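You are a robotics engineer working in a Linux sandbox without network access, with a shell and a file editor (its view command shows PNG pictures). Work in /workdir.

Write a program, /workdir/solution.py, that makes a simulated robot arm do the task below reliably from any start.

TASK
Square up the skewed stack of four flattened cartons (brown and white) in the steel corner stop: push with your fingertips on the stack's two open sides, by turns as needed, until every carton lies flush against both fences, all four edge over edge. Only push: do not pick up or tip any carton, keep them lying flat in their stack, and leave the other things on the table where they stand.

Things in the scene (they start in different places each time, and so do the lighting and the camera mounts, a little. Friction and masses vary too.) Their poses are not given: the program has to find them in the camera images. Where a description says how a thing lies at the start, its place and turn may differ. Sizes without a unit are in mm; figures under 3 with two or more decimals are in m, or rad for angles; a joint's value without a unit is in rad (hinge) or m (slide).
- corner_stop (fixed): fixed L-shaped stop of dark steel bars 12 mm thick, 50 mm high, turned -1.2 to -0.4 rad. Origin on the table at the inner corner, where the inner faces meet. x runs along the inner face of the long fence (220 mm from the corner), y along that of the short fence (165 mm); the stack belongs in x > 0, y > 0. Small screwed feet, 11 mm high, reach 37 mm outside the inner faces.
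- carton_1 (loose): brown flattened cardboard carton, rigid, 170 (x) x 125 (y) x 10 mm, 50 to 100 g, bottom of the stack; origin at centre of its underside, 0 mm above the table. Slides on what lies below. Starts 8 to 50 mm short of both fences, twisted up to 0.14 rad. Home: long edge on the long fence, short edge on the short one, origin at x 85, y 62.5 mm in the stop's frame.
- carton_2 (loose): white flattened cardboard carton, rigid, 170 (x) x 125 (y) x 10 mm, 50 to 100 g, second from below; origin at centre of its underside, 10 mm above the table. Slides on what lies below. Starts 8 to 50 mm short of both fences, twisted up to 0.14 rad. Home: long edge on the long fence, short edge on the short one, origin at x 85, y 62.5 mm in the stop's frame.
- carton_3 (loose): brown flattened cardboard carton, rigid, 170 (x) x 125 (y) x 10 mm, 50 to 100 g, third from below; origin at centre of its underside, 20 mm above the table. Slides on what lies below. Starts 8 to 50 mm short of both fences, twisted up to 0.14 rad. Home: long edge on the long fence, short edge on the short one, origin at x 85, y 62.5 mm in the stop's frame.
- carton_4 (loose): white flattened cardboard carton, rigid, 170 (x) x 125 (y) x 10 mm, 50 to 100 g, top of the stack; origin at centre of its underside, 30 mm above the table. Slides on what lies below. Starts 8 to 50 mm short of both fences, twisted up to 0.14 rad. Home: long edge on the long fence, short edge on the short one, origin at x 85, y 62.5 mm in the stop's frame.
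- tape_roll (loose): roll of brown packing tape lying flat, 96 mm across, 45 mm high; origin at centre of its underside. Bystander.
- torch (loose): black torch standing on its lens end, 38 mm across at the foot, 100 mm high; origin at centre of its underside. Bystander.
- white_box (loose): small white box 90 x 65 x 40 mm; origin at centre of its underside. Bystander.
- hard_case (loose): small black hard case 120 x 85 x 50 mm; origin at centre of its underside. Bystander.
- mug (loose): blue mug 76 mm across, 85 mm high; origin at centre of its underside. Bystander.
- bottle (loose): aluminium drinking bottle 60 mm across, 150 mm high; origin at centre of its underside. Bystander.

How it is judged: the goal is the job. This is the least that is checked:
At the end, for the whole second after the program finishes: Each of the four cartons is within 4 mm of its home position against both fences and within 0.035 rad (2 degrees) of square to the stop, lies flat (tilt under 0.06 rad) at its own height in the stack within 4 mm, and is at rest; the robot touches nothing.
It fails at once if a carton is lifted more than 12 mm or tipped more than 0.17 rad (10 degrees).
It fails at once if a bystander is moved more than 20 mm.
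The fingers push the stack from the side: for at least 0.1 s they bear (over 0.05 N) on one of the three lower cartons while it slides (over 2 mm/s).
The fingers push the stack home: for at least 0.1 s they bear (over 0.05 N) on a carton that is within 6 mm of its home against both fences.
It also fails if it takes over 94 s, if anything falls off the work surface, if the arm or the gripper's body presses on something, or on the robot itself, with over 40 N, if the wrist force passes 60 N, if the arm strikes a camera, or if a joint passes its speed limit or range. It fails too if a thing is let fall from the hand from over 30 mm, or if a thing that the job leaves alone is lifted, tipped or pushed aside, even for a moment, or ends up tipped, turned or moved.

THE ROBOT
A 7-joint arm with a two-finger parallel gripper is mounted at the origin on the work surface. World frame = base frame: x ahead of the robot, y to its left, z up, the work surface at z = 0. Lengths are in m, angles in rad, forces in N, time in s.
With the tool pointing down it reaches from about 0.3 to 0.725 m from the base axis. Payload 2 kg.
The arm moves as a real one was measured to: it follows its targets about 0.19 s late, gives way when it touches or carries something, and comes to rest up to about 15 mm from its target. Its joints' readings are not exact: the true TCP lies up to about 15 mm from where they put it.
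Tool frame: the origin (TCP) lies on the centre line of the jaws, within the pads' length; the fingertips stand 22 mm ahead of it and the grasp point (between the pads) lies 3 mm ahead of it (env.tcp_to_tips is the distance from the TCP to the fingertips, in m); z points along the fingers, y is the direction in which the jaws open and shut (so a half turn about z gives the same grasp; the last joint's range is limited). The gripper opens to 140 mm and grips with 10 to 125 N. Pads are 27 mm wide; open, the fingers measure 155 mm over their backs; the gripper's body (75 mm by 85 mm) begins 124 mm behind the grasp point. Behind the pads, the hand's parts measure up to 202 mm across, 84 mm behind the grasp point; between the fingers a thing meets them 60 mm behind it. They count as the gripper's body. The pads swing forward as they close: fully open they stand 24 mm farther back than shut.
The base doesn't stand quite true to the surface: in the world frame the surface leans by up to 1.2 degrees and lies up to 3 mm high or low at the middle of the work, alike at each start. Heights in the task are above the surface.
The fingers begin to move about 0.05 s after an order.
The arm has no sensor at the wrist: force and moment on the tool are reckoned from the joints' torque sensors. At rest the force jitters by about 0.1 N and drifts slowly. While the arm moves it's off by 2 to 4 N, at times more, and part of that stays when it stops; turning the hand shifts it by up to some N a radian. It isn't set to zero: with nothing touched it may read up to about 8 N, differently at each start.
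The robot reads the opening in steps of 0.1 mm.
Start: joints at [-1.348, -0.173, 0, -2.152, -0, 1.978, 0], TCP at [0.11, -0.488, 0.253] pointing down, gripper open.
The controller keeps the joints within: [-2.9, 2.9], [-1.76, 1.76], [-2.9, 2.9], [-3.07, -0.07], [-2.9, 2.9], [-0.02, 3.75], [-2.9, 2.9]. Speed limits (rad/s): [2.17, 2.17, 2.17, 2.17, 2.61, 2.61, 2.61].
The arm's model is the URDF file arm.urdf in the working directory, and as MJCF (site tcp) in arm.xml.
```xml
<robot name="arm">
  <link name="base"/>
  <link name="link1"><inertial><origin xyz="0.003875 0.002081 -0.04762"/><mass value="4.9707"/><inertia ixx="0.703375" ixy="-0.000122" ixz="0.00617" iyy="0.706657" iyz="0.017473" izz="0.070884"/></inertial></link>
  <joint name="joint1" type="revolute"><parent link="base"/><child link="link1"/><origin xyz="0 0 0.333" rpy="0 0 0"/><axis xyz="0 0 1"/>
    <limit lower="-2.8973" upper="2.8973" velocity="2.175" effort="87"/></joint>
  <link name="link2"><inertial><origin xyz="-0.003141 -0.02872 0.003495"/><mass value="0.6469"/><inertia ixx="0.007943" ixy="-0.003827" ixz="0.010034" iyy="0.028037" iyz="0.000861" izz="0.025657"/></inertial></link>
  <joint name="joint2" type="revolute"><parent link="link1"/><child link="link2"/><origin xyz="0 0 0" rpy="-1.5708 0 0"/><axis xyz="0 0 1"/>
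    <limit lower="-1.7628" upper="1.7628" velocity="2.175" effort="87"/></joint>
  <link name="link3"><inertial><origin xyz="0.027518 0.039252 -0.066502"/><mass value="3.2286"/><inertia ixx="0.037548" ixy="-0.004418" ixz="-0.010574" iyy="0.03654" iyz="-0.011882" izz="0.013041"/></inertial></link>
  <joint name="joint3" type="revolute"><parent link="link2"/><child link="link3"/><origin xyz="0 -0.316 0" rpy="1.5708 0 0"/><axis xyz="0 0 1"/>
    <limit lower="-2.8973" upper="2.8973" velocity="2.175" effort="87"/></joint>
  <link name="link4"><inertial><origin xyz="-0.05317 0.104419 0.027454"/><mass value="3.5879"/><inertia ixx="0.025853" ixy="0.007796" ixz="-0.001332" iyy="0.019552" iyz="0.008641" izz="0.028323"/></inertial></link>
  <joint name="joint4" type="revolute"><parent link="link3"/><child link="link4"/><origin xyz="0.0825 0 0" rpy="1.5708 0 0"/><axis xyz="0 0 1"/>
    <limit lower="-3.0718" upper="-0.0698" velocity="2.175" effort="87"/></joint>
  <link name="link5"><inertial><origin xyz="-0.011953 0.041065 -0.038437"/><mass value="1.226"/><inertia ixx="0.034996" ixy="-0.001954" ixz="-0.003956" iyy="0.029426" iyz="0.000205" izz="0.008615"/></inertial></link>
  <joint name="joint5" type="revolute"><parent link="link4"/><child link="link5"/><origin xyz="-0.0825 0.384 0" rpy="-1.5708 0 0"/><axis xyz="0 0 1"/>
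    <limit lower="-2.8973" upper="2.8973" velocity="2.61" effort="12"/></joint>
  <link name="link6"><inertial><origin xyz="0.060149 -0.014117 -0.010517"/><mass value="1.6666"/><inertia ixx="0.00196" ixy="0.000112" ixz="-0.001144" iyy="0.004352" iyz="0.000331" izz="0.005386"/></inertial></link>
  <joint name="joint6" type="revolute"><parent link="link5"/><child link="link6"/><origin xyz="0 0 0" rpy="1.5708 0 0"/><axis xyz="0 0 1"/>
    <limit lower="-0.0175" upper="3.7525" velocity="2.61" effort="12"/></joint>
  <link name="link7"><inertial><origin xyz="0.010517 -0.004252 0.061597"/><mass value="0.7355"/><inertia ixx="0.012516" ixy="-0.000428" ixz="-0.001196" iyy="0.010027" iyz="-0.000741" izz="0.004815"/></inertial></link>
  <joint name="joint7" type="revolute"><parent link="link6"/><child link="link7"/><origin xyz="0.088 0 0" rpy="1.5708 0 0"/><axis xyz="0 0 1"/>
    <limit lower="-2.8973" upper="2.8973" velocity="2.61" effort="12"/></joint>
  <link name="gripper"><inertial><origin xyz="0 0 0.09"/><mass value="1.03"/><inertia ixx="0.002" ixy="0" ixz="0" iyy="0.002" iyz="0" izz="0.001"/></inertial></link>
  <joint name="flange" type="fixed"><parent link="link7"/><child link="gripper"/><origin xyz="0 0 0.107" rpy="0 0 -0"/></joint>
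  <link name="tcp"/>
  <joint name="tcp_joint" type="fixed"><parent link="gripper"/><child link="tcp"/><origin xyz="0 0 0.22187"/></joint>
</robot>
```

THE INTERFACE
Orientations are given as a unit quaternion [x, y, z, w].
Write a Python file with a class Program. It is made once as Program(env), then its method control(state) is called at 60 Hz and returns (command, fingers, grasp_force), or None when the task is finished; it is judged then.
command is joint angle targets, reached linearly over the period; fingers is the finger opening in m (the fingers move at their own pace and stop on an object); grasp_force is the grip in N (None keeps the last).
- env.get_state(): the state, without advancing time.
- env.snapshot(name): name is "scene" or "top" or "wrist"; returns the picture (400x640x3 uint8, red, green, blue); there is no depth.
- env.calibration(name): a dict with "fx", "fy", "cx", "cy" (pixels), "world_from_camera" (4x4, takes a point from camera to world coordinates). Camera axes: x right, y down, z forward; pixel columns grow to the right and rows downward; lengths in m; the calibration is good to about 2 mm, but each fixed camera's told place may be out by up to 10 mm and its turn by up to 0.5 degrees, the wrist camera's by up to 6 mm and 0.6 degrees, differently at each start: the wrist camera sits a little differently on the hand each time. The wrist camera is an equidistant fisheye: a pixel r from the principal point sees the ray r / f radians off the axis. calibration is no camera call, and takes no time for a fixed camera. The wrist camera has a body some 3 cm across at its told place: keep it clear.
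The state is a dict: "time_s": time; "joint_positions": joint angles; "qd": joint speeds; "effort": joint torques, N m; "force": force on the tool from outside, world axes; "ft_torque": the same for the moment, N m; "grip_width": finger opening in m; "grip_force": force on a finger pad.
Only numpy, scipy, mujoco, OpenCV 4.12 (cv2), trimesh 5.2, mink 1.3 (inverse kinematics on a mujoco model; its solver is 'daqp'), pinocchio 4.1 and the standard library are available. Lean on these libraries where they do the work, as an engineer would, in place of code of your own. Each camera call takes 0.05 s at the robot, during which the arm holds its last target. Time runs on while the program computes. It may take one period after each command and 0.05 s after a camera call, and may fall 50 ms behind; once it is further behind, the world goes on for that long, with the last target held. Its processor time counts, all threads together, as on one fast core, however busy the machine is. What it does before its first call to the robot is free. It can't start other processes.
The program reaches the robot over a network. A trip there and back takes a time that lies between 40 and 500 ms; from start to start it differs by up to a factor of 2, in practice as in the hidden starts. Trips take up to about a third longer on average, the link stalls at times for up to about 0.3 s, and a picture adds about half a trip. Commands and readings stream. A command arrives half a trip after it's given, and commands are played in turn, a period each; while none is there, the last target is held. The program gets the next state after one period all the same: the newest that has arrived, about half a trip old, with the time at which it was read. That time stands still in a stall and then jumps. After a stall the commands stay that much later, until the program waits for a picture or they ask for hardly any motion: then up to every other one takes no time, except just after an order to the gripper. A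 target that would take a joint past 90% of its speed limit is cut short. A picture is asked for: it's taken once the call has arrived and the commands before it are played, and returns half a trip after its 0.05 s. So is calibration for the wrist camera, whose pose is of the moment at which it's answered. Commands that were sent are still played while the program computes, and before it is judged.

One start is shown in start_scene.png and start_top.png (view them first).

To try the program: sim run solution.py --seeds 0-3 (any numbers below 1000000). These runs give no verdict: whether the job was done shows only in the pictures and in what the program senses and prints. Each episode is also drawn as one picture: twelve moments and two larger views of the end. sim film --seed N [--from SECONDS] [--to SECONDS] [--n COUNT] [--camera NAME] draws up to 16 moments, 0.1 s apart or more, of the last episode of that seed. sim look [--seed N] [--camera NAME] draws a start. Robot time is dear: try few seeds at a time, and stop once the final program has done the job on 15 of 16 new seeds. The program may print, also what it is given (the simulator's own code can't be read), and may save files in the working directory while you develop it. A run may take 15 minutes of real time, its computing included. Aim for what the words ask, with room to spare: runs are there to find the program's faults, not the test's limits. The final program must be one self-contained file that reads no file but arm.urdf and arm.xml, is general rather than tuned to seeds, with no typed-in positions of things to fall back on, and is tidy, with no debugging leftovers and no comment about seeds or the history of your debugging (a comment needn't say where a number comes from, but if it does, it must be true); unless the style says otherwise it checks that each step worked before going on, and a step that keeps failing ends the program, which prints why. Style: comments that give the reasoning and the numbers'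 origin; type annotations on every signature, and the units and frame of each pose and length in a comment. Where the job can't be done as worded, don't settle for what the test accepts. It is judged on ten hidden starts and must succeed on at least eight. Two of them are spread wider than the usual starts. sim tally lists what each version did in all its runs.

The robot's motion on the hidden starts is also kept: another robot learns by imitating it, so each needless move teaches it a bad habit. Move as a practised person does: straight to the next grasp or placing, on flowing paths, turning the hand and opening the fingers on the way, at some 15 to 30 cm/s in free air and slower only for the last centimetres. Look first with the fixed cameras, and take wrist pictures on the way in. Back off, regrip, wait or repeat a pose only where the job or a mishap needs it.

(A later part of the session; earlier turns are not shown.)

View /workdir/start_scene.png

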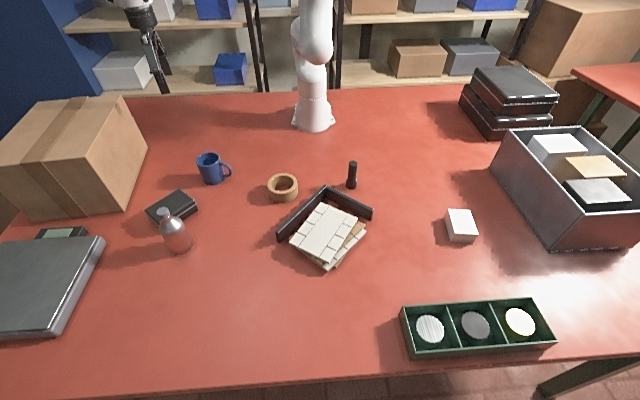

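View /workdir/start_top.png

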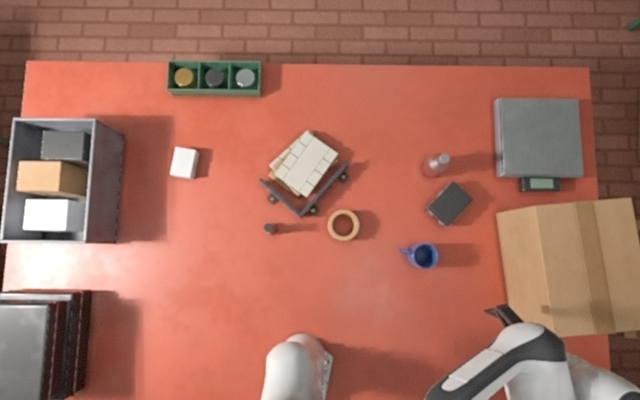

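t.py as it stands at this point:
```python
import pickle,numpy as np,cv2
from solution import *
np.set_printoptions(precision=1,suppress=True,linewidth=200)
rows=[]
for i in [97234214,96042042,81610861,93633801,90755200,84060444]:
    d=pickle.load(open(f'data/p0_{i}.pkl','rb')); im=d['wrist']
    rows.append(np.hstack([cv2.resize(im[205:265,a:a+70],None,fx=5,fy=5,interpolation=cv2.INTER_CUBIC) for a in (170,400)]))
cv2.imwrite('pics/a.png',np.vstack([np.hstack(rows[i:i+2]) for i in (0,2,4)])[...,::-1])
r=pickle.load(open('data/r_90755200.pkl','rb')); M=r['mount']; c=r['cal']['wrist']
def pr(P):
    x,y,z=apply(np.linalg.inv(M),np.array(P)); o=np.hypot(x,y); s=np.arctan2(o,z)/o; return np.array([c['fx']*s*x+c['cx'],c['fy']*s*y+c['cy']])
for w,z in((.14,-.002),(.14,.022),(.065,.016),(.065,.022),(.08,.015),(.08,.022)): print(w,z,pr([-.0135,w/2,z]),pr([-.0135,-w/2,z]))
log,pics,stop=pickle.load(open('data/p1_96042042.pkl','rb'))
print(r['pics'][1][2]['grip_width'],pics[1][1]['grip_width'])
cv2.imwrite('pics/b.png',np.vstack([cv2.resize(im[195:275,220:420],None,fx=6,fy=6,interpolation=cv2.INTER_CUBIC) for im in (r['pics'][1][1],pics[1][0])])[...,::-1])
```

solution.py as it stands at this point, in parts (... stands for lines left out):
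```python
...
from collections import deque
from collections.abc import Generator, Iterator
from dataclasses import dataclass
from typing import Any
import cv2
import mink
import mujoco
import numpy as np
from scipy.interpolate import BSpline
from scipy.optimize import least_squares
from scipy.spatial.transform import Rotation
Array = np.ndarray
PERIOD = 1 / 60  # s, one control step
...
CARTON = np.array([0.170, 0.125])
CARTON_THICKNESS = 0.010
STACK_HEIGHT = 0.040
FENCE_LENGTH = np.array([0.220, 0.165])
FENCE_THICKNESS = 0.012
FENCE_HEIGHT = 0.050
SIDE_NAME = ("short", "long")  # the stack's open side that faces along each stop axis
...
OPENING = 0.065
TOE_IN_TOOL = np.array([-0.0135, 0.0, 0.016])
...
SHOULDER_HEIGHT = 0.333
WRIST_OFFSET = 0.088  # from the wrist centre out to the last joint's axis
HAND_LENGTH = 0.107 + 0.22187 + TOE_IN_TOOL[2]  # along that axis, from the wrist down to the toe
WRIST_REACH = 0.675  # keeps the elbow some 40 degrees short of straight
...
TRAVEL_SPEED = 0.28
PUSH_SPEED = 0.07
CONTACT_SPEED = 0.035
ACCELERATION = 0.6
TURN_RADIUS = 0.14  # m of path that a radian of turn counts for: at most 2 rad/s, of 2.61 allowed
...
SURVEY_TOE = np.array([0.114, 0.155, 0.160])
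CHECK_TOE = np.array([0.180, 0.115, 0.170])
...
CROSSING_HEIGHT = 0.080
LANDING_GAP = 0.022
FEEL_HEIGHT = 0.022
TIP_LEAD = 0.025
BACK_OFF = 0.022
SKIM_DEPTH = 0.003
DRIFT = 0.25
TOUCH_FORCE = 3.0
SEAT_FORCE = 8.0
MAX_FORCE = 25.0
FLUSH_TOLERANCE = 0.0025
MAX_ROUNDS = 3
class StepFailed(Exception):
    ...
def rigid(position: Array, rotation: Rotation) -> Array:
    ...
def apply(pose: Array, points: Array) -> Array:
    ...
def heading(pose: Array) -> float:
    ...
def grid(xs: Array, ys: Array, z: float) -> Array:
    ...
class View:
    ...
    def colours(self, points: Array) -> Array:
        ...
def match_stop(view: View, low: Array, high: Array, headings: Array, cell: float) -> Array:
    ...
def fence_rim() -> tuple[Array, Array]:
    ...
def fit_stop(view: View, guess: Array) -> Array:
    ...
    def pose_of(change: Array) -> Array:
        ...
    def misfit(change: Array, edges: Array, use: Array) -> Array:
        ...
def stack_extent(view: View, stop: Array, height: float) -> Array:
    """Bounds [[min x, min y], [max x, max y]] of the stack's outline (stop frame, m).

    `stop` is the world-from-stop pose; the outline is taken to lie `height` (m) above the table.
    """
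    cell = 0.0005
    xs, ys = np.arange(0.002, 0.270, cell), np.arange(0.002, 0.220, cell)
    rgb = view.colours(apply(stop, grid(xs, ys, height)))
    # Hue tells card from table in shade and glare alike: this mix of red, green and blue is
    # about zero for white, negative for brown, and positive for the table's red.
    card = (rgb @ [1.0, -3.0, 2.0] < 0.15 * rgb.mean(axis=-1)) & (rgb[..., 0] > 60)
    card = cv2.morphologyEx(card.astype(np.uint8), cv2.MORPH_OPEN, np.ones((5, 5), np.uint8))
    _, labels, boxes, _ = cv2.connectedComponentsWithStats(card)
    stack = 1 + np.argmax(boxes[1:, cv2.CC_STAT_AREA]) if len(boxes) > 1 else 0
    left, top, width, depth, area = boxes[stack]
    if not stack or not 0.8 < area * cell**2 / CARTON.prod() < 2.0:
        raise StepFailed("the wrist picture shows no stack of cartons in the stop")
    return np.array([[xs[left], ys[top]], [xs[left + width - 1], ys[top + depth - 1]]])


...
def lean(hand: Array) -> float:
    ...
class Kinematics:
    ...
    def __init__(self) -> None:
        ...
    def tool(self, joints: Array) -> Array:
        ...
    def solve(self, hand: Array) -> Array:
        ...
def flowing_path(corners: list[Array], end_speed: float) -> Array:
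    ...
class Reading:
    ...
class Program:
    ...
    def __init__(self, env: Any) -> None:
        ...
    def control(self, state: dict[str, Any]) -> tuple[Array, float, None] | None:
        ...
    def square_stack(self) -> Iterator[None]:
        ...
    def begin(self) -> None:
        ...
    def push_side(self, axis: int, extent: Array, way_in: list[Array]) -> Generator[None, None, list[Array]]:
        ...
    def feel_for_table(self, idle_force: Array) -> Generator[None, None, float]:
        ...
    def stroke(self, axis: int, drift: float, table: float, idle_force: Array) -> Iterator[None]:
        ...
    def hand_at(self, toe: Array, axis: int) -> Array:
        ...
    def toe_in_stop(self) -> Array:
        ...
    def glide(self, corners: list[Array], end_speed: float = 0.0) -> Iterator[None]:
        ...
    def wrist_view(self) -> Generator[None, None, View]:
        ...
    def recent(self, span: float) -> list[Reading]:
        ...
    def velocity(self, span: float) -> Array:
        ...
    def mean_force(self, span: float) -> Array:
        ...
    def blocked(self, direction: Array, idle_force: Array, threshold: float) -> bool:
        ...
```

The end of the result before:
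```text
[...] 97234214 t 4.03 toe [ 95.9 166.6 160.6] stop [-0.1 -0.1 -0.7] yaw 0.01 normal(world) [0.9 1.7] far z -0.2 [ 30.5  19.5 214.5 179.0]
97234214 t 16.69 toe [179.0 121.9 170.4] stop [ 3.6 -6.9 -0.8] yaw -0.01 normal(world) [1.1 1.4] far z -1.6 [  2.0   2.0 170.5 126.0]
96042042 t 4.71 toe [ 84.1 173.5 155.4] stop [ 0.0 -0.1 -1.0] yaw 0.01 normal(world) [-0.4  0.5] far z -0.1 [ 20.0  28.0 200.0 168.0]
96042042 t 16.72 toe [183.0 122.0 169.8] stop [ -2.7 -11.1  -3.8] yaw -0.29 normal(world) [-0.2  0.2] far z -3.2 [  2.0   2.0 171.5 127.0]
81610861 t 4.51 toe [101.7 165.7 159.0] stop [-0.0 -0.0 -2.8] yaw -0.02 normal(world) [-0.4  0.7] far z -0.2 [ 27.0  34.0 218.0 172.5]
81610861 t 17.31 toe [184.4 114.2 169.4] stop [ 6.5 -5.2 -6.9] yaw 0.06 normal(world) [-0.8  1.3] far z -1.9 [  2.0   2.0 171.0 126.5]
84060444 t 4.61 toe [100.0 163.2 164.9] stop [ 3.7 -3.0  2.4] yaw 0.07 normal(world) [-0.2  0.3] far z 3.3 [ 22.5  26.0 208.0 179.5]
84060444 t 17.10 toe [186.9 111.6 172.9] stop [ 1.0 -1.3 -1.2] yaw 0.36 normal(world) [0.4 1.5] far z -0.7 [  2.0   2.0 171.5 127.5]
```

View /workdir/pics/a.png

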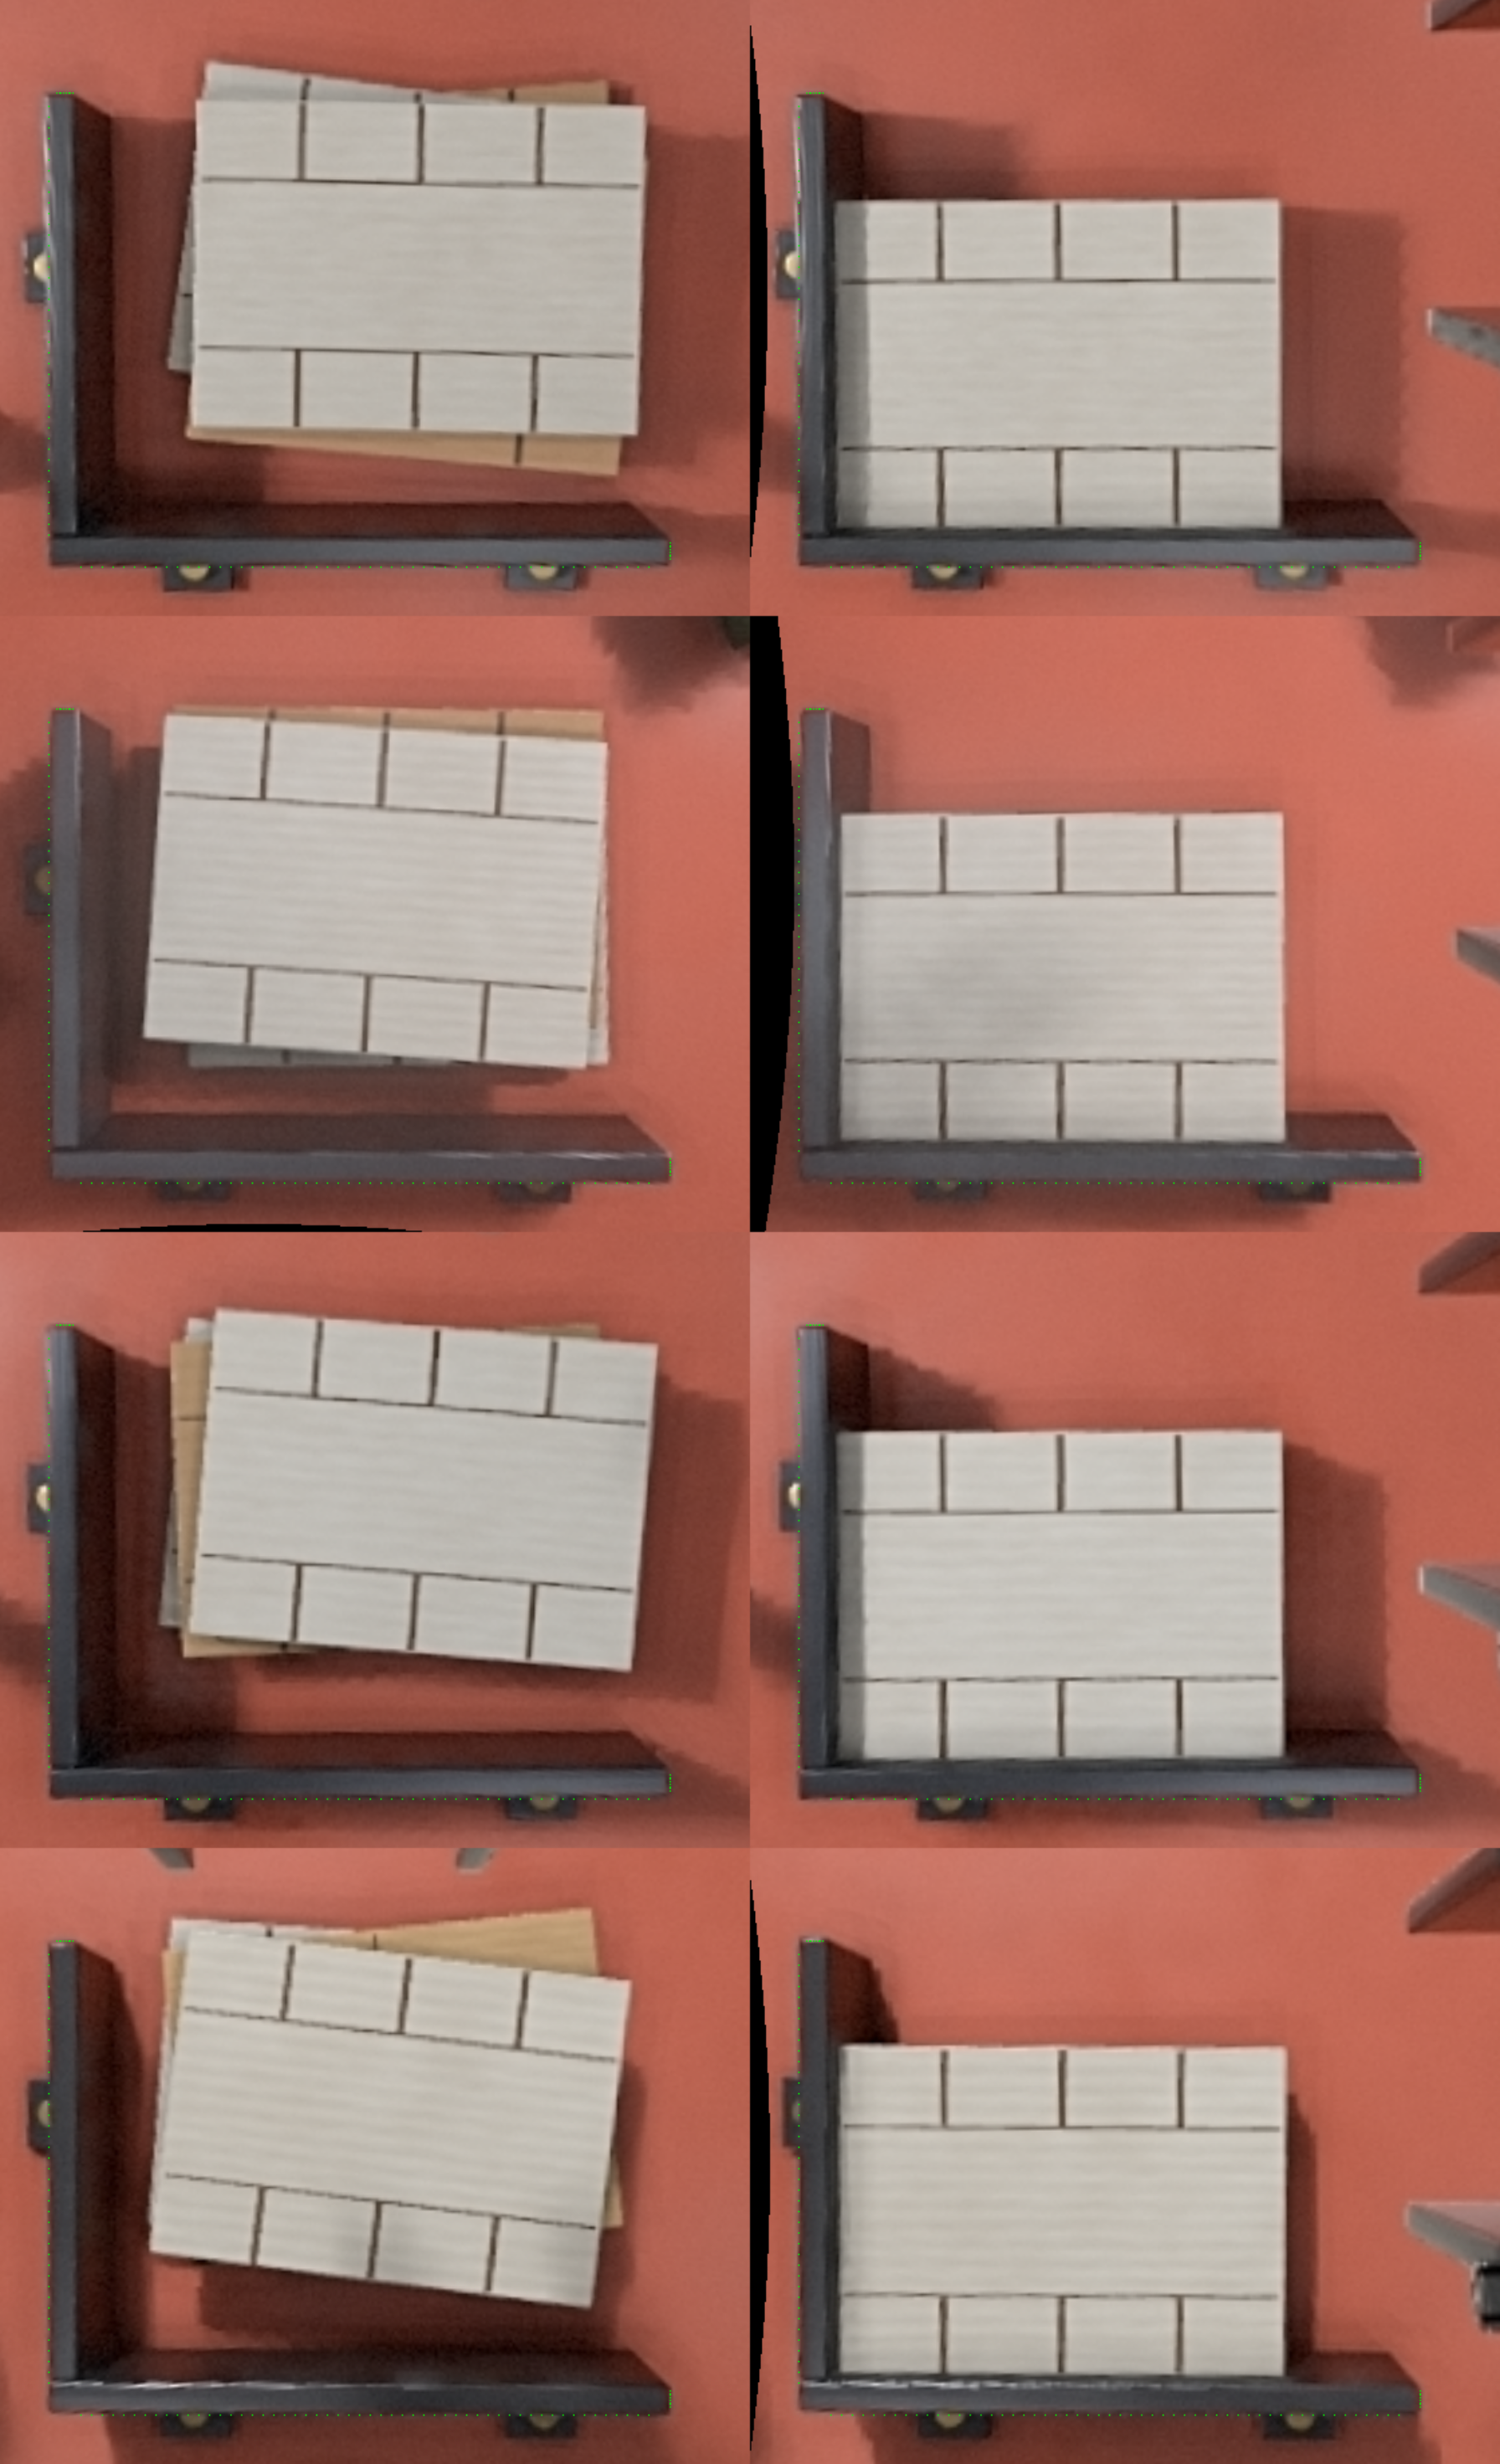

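```bash
cd /workdir; cat > t.py <<'E'
import pickle,sys,cv2,numpy as np
from solution import *
np.set_printoptions(precision=0,suppress=True,linewidth=250,floatmode='fixed')
K=Kinematics()
for id in (97234214,96042042,84060444):
    r=pickle.load(open(f'data/r_{id}.pkl','rb')); S=r['log'][-1][3]
    n,im,st=r['pics'][2]; v=View(im,r['cal']['wrist'],K.tool(st['joint_positions'])@r['mount'],True); s=fit_stop(v,S)
    o=np.arange(-4,4.1,.5)/1e3; print(id,o*1e4)
    for name,g,ax in (('longfence out',grid(np.arange(.08,.15,.001),-.012-o,.05),1),('shortfence out',grid(-.012-o,np.arange(.02,.07,.001),.05),0),('long end',grid(.22+o,np.arange(-.009,-.003,.001),.05),0),('short end',grid(np.arange(-.009,-.003,.001),.165+o,.05),1),('carton y',grid(np.arange(.1,.16,.001),.125+o,.04),1),('carton y0',grid(np.arange(.1,.16,.001),-o,.04),1),('carton x',grid(.17+o,np.arange(.05,.1,.001),.04),0),('carton x0',grid(-o,np.arange(.05,.1,.001),.04),0)):
        c=v.colours(apply(s,g)).mean(ax); print(f'{name:15}','Y',c@[.3,.59,.11],'R-G',c@[1,-1,0])
E
python t.py; sim film --seed 0 --from 9 --to 13 --n 8 --camera top
```

```text
97234214 [-40. -35. -30. -25. -20. -15. -10.  -5.   0.   5.  10.  15.  20.  25.  30.  35.  40.]
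longfence out   Y [ 99.  98.  96.  92.  87.  81.  79.  87.  99. 110. 118. 122. 122. 122. 122. 122. 122.] R-G [ 3.  5.  8. 12. 16. 22. 27. 34. 40. 46. 52. 57. 61. 65. 68. 71. 72.]
shortfence out  Y [ 79.  79.  80.  80.  78.  77.  80.  86.  91.  96.  99. 101. 102. 102. 102. 102. 102.] R-G [ 1.  2.  4.  6.  9. 12. 17. 21. 26. 32. 37. 42. 47. 52. 56. 59. 61.]
long end        Y [ 98.  96.  95.  92.  87.  82.  81.  81.  85.  94. 103. 104. 103. 103. 103. 103. 103.] R-G [ 9. 11. 15. 18. 23. 27. 32. 37. 42. 47. 52. 55. 59. 61. 63. 65. 66.]
short end       Y [ 85.  86.  84.  83.  77.  68.  67.  87. 108. 116. 123. 124. 123. 122. 121. 121. 122.] R-G [ 8. 10. 13. 17. 22. 27. 33. 40. 46. 52. 58. 62. 67. 70. 72. 74. 75.]
carton y        Y [187. 188. 189. 191. 193. 196. 193. 182. 164. 141. 116.  99.  95.  97.  99. 100. 101.] R-G [ 7.  7.  8. 10. 13. 16. 20. 25. 30. 36. 42. 48. 54. 59. 64. 67. 70.]
carton y0       Y [173. 171. 168. 166. 163. 161. 154. 143. 123.  98.  77.  68.  65.  64.  63.  60.  58.] R-G [5. 4. 4. 4. 4. 4. 4. 3. 3. 3. 2. 2. 2. 1. 1. 1. 0.]
carton x        Y [191. 192. 194. 194. 194. 184. 160. 137. 112.  86.  79.  78.  77.  78.  80.  80.  81.] R-G [ 7.  9. 10. 13. 16. 19. 23. 28. 32. 36. 40. 44. 47. 49. 52. 53. 54.]
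carton x0       Y [110. 109. 109. 108. 107. 105. 103. 100.  95.  87.  77.  61.  47.  39.  38.  39.  39.] R-G [3. 3. 3. 3. 3. 3. 3. 3. 3. 2. 2. 2. 2. 2. 2. 1. 1.]
96042042 [-40. -35. -30. -25. -20. -15. -10.  -5.   0.   5.  10.  15.  20.  25.  30.  35.  40.]
longfence out   Y [83. 83. 83. 83. 80. 76. 73. 72. 71. 71. 71. 71. 72. 72. 72. 72. 72.] R-G [ 5.  7.  9. 11. 13. 16. 20. 23. 26. 30. 32. 35. 37. 39. 41. 42. 43.]
shortfence out  Y [87. 87. 86. 85. 81. 76. 71. 70. 71. 71. 71. 71. 71. nan nan nan nan] R-G [ 4.  5.  7.  9. 12. 15. 18. 21. 25. 28. 30. 33. 35. nan nan nan nan]
long end        Y [ 73.  72.  72.  72.  72.  71.  69.  82.  96. 107. 114. 120. 123. 126. 127. 126. 125.] R-G [ 9. 11. 13. 16. 20. 25. 30. 37. 43. 49. 56. 62. 68. 73. 78. 81. 84.]
short end       Y [ 92.  92.  91.  91.  87.  81.  82.  88.  96. 108. 120. 119. 119. 119. 119. 119. 119.] R-G [18. 19. 22. 24. 28. 33. 38. 43. 49. 55. 60. 65. 69. 72. 75. 77. 79.]
carton y        Y [196. 196. 196. 196. 196. 197. 199. 198. 193. 183. 165. 140. 121. 119. 122. 124. 125.] R-G [ 9.  9. 10. 11. 12. 14. 17. 21. 25. 30. 36. 42. 48. 54. 60. 65. 69.]
carton y0       Y [174. 172. 169. 165. 162. 157. 144. 127. 107.  89.  77.  75.  76.  78.  79.  81.  84.] R-G [6. 6. 6. 6. 6. 6. 5. 5. 5. 5. 4. 4. 4. 3. 3. 3. 2.]
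carton x        Y [197. 197. 198. 199. 201. 202. 202. 197. 183. 167. 149. 134. 130. 128. 128. 129. 130.] R-G [ 9. 11. 12. 15. 18. 23. 27. 33. 39. 46. 52. 59. 64. 70. 74. 77. 80.]
carton x0       Y [170. 170. 170. 170. 167. 163. 146. 119.  95.  80.  72.  72.  74.  77.  80.  84.  87.] R-G [5. 4. 4. 4. 4. 4. 4. 4. 4. 3. 3. 3. 2. 2. 2. 2. 1.]
84060444 [-40. -35. -30. -25. -20. -15. -10.  -5.   0.   5.  10.  15.  20.  25.  30.  35.  40.]
longfence out   Y [69. 70. 71. 71. 66. 61. 59. 58. 58. 58. 59. 59. 60. 60. 61. 61. 61.] R-G [ 3.  5.  7.  9. 12. 15. 19. 23. 27. 30. 34. 36. 39. 41. 43. 44. 45.]
shortfence out  Y [ 63.  62.  60.  58.  56.  55.  57.  69.  87. 105. 115. 119. 119. 119. 118. 117. 117.] R-G [ 5.  8. 11. 15. 19. 25. 31. 37. 43. 50. 56. 61. 66. 70. 74. 77. 79.]
long end        Y [ 65.  65.  65.  65.  65.  64.  63.  62.  77.  97. 112. 115. 118. 117. 116. 116. 116.] R-G [ 8. 11. 15. 19. 24. 29. 35. 42. 48. 54. 60. 65. 70. 74. 77. 79. 81.]
short end       Y [ 65.  66.  65.  63.  62.  63.  63.  95. 129. 139. 130. 124. 126. 128. 128. 128. 128.] R-G [ 6.  6.  7.  9. 11. 14. 17. 22. 27. 34. 40. 47. 53. 59. 65. 70. 74.]
carton y        Y [196. 195. 195. 194. 193. 194. 197. 200. 196. 184. 166. 142. 120. 111. 111. 113. 115.] R-G [ 6.  7.  8. 10. 12. 15. 18. 23. 28. 35. 41. 48. 55. 61. 67. 71. 75.]
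carton y0       Y [173. 173. 171. 169. 165. 158. 149. 124.  96.  79.  72.  66.  71.  75.  81.  89.  94.] R-G [5. 5. 5. 4. 4. 4. 4. 3. 3. 2. 2. 2. 1. 1. 1. 0. 0.]
carton x        Y [193. 194. 195. 196. 198. 199. 199. 190. 173. 151. 106.  63.  51.  46.  48.  51.  53.] R-G [ 6.  6.  7.  8.  9. 10. 12. 15. 18. 21. 25. 29. 32. 36. 39. 41. 44.]
carton x0       Y [169. 166. 162. 156. 150. 148. 145. 138. 116.  93.  72.  56.  43.  44.  47.  48.  47.] R-G [5. 5. 5. 5. 4. 4. 4. 4. 3. 3. 3. 3. 2. 2. 2. 1. 1.]
picture: /workdir/pics/part_0_0.png
```

View /workdir/pics/part_0_0.png

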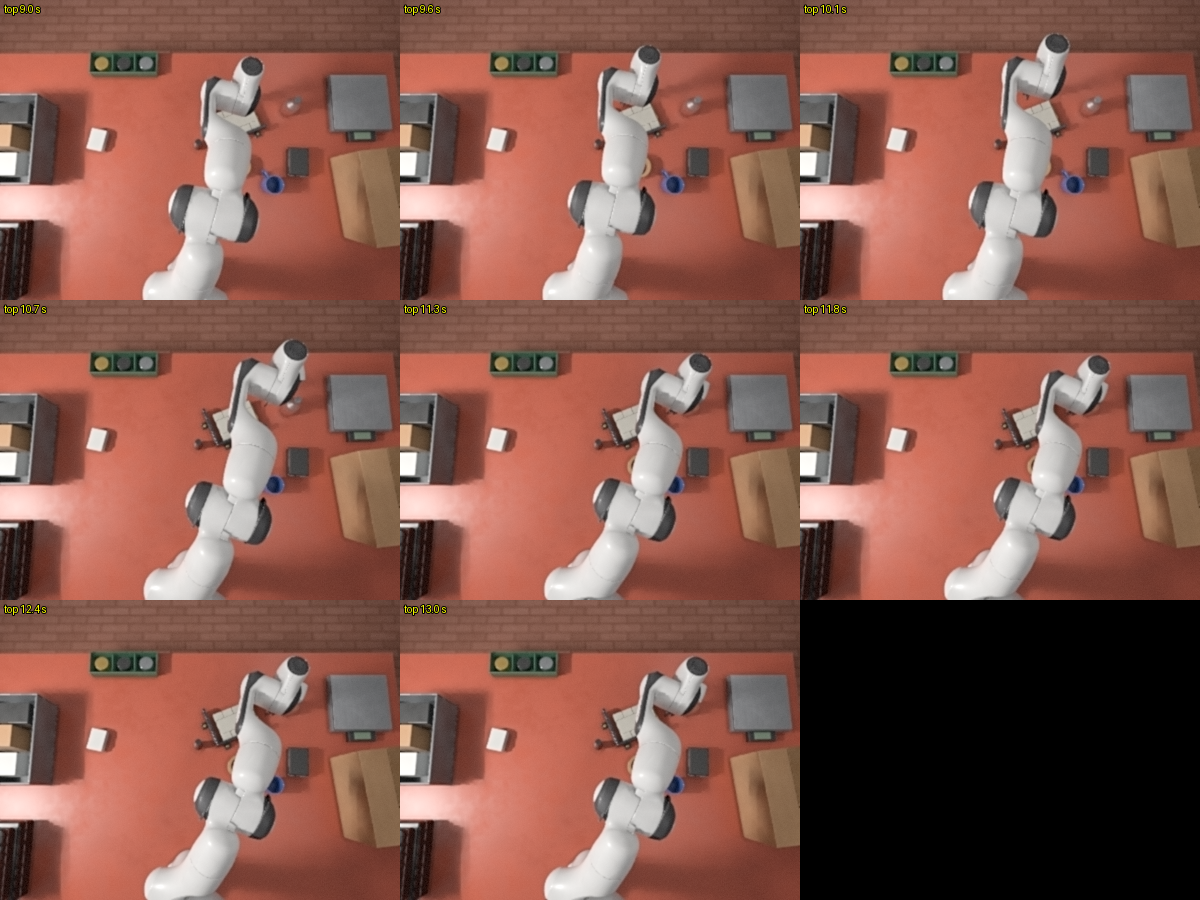

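```bash
cd /workdir; python - <<'E'
s=open('solution.py').read()
s=s.replace("""    xs, ys = np.arange(0.002, 0.270, cell), np.arange(0.002, 0.220, cell)
    rgb = view.colours(apply(stop, grid(xs, ys, height)))
""","""    first = 0.003 + height / 3  # leaves out the fences' inner faces, which show below that height
    xs, ys = np.arange(first, 0.280, cell), np.arange(first, 0.230, cell)
    rgb = cv2.blur(np.nan_to_num(view.colours(apply(stop, grid(xs, ys, height)))), (5, 5))
""")
open('solution.py','w').write(s)
E
cat > t.py <<'E'
import pickle,sys,cv2,numpy as np,glob
from solution import *
np.set_printoptions(precision=1,suppress=True,linewidth=250,floatmode='fixed')
K=Kinematics(); out=[]
for f in sorted(glob.glob('data/r_*')):
    r=pickle.load(open(f,'rb')); S=r['log'][-1][3]
    for n,im,st in r['pics'][2:]:
        v=View(im,r['cal']['wrist'],K.tool(st['joint_positions'])@r['mount'],True); s=fit_stop(v,S)
        xs,ys=np.arange(.016,.2,.0005),np.arange(.016,.15,.0005)
        rgb=v.colours(apply(s,grid(xs,ys,.04))); card=(rgb @ [1.0, -3.0, 2.0] < 0.15 * rgb.mean(axis=-1)) & (rgb[..., 0] > 60)
        yy=[ys[np.nonzero(card[:,i])[0].max()] for i in range(5,300,30)]; xx=[xs[np.nonzero(card[i])[0].max()] for i in range(5,210,30)]
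        print(f,(stack_extent(v,s,.04)[1]-CARTON)*1e3,np.array(yy)*1e3-125,np.array(xx)*1e3-170,np.degrees(s[:2,2]))
r=pickle.load(open('data/r_97234214.pkl','rb'));S=r['log'][-1][3];n,im,st=r['pics'][1]
v=View(im,r['cal']['wrist'],K.tool(st['joint_positions'])@r['mount'],True)
a=np.nan_to_num(v.colours(apply(S,grid(np.arange(-.1,.6,.001),np.arange(-.1,.35,.001),0)))).astype(np.uint8)
for l in r['log']:
    p=apply(np.linalg.inv(S),apply(K.tool(l[1]['joint_positions']),np.zeros(3)))
    cv2.circle(a,(int(p[0]*1e3+100),int(p[1]*1e3+100)),1,(0,255,0) if p[2]<.07 else (0,0,255))
cv2.imwrite('pics/a.png',a[::-1,:,::-1])
E
python t.py
```

View /workdir/pics/a.png

```text
Traceback (most recent call last):
  File "/workdir/t.py", line 12, in <module>
    print(f,(stack_extent(v,s,.04)[1]-CARTON)*1e3,np.array(yy)*1e3-125,np.array(xx)*1e3-170,np.degrees(s[:2,2]))
             ~~~~~~~~~~~~^^^^^^^^^
  File "/workdir/solution.py", line 243, in stack_extent
    raise StepFailed("the wrist picture shows no stack of cartons in the stop")
solution.StepFailed: the wrist picture shows no stack of cartons in the stop
```

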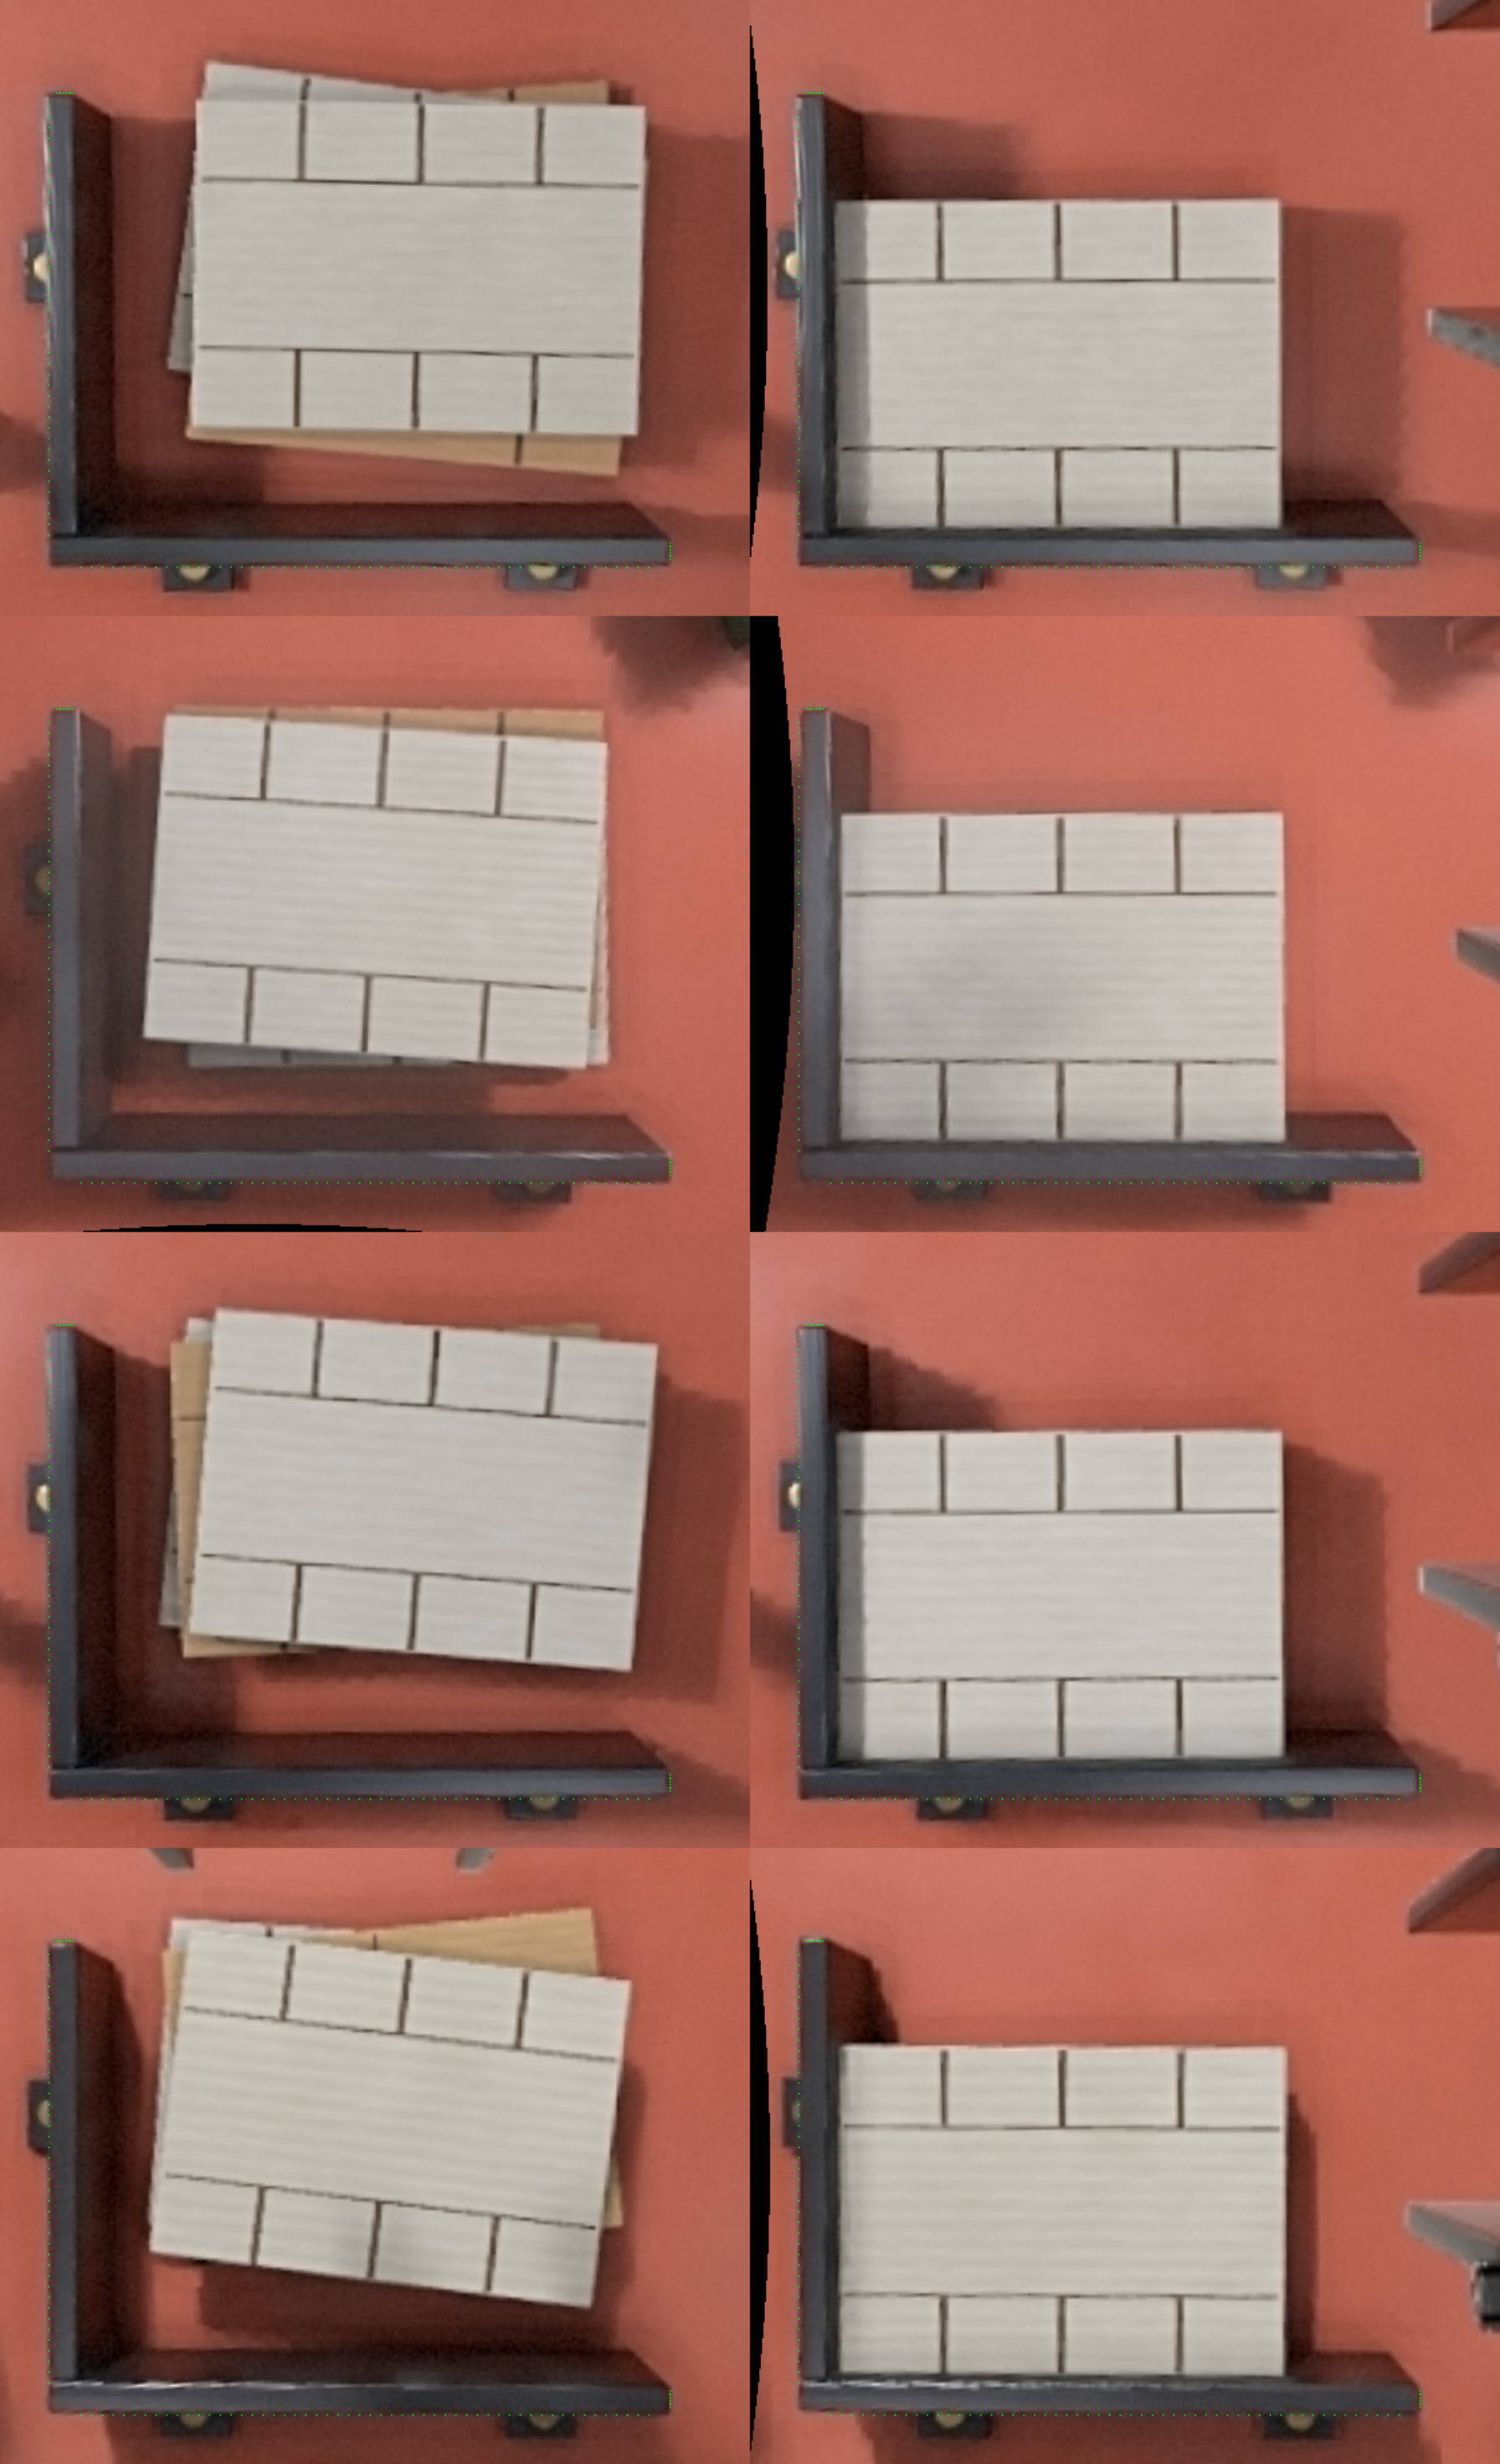

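```bash
cd /workdir; sed -i 's/not 0.8 < area/not 0.6 < area/' solution.py; python t.py
```

View /workdir/pics/a.png

```text
data/r_81610861.pkl [0.8 1.3] [1.0 1.0 1.5 0.5 0.5 1.0 1.0 0.5 1.0 1.0] [0.5 0.5 0.0 0.0 0.0 0.0 0.0] [-0.8  1.3]
data/r_84060444.pkl [1.8 2.8] [2.5 1.5 2.0 1.0 1.5 1.5 1.5 1.5 1.0 1.0] [0.5 1.0 1.0 1.0 1.5 1.5 1.5] [0.4 1.5]
data/r_84060444.pkl [1.8 2.8] [2.5 1.5 1.5 1.0 1.5 1.5 1.5 1.5 1.0 1.0] [0.5 1.0 1.0 1.0 1.5 1.5 1.5] [0.2 1.6]
data/r_84060444.pkl [2.3 2.8] [3.0 2.0 2.0 2.0 1.5 1.5 1.5 1.5 1.5 1.0] [1.5 1.5 1.5 1.5 2.0 2.0 1.5] [0.2 2.1]
data/r_90755200.pkl [0.3 1.8] [1.5 1.0 1.0 1.0 0.5 1.0 1.0 1.0 1.0 1.0] [ 0.0  0.0  0.0  0.0 -0.5 -0.5 -0.5] [0.1 0.6]
data/r_96042042.pkl [0.8 1.3] [1.0 1.5 1.5 1.0 1.0 1.5 1.5 1.0 1.5 1.0] [1.0 0.5 0.5 0.5 0.5 0.5 0.0] [-0.2  0.2]
data/r_97234214.pkl [0.3 1.3] [0.5 1.0 1.0 0.5 0.5 0.5 0.5 0.5 0.5 1.0] [ 0.0  0.0  0.0  0.0  0.0 -0.5  0.0] [1.1 1.4]
```

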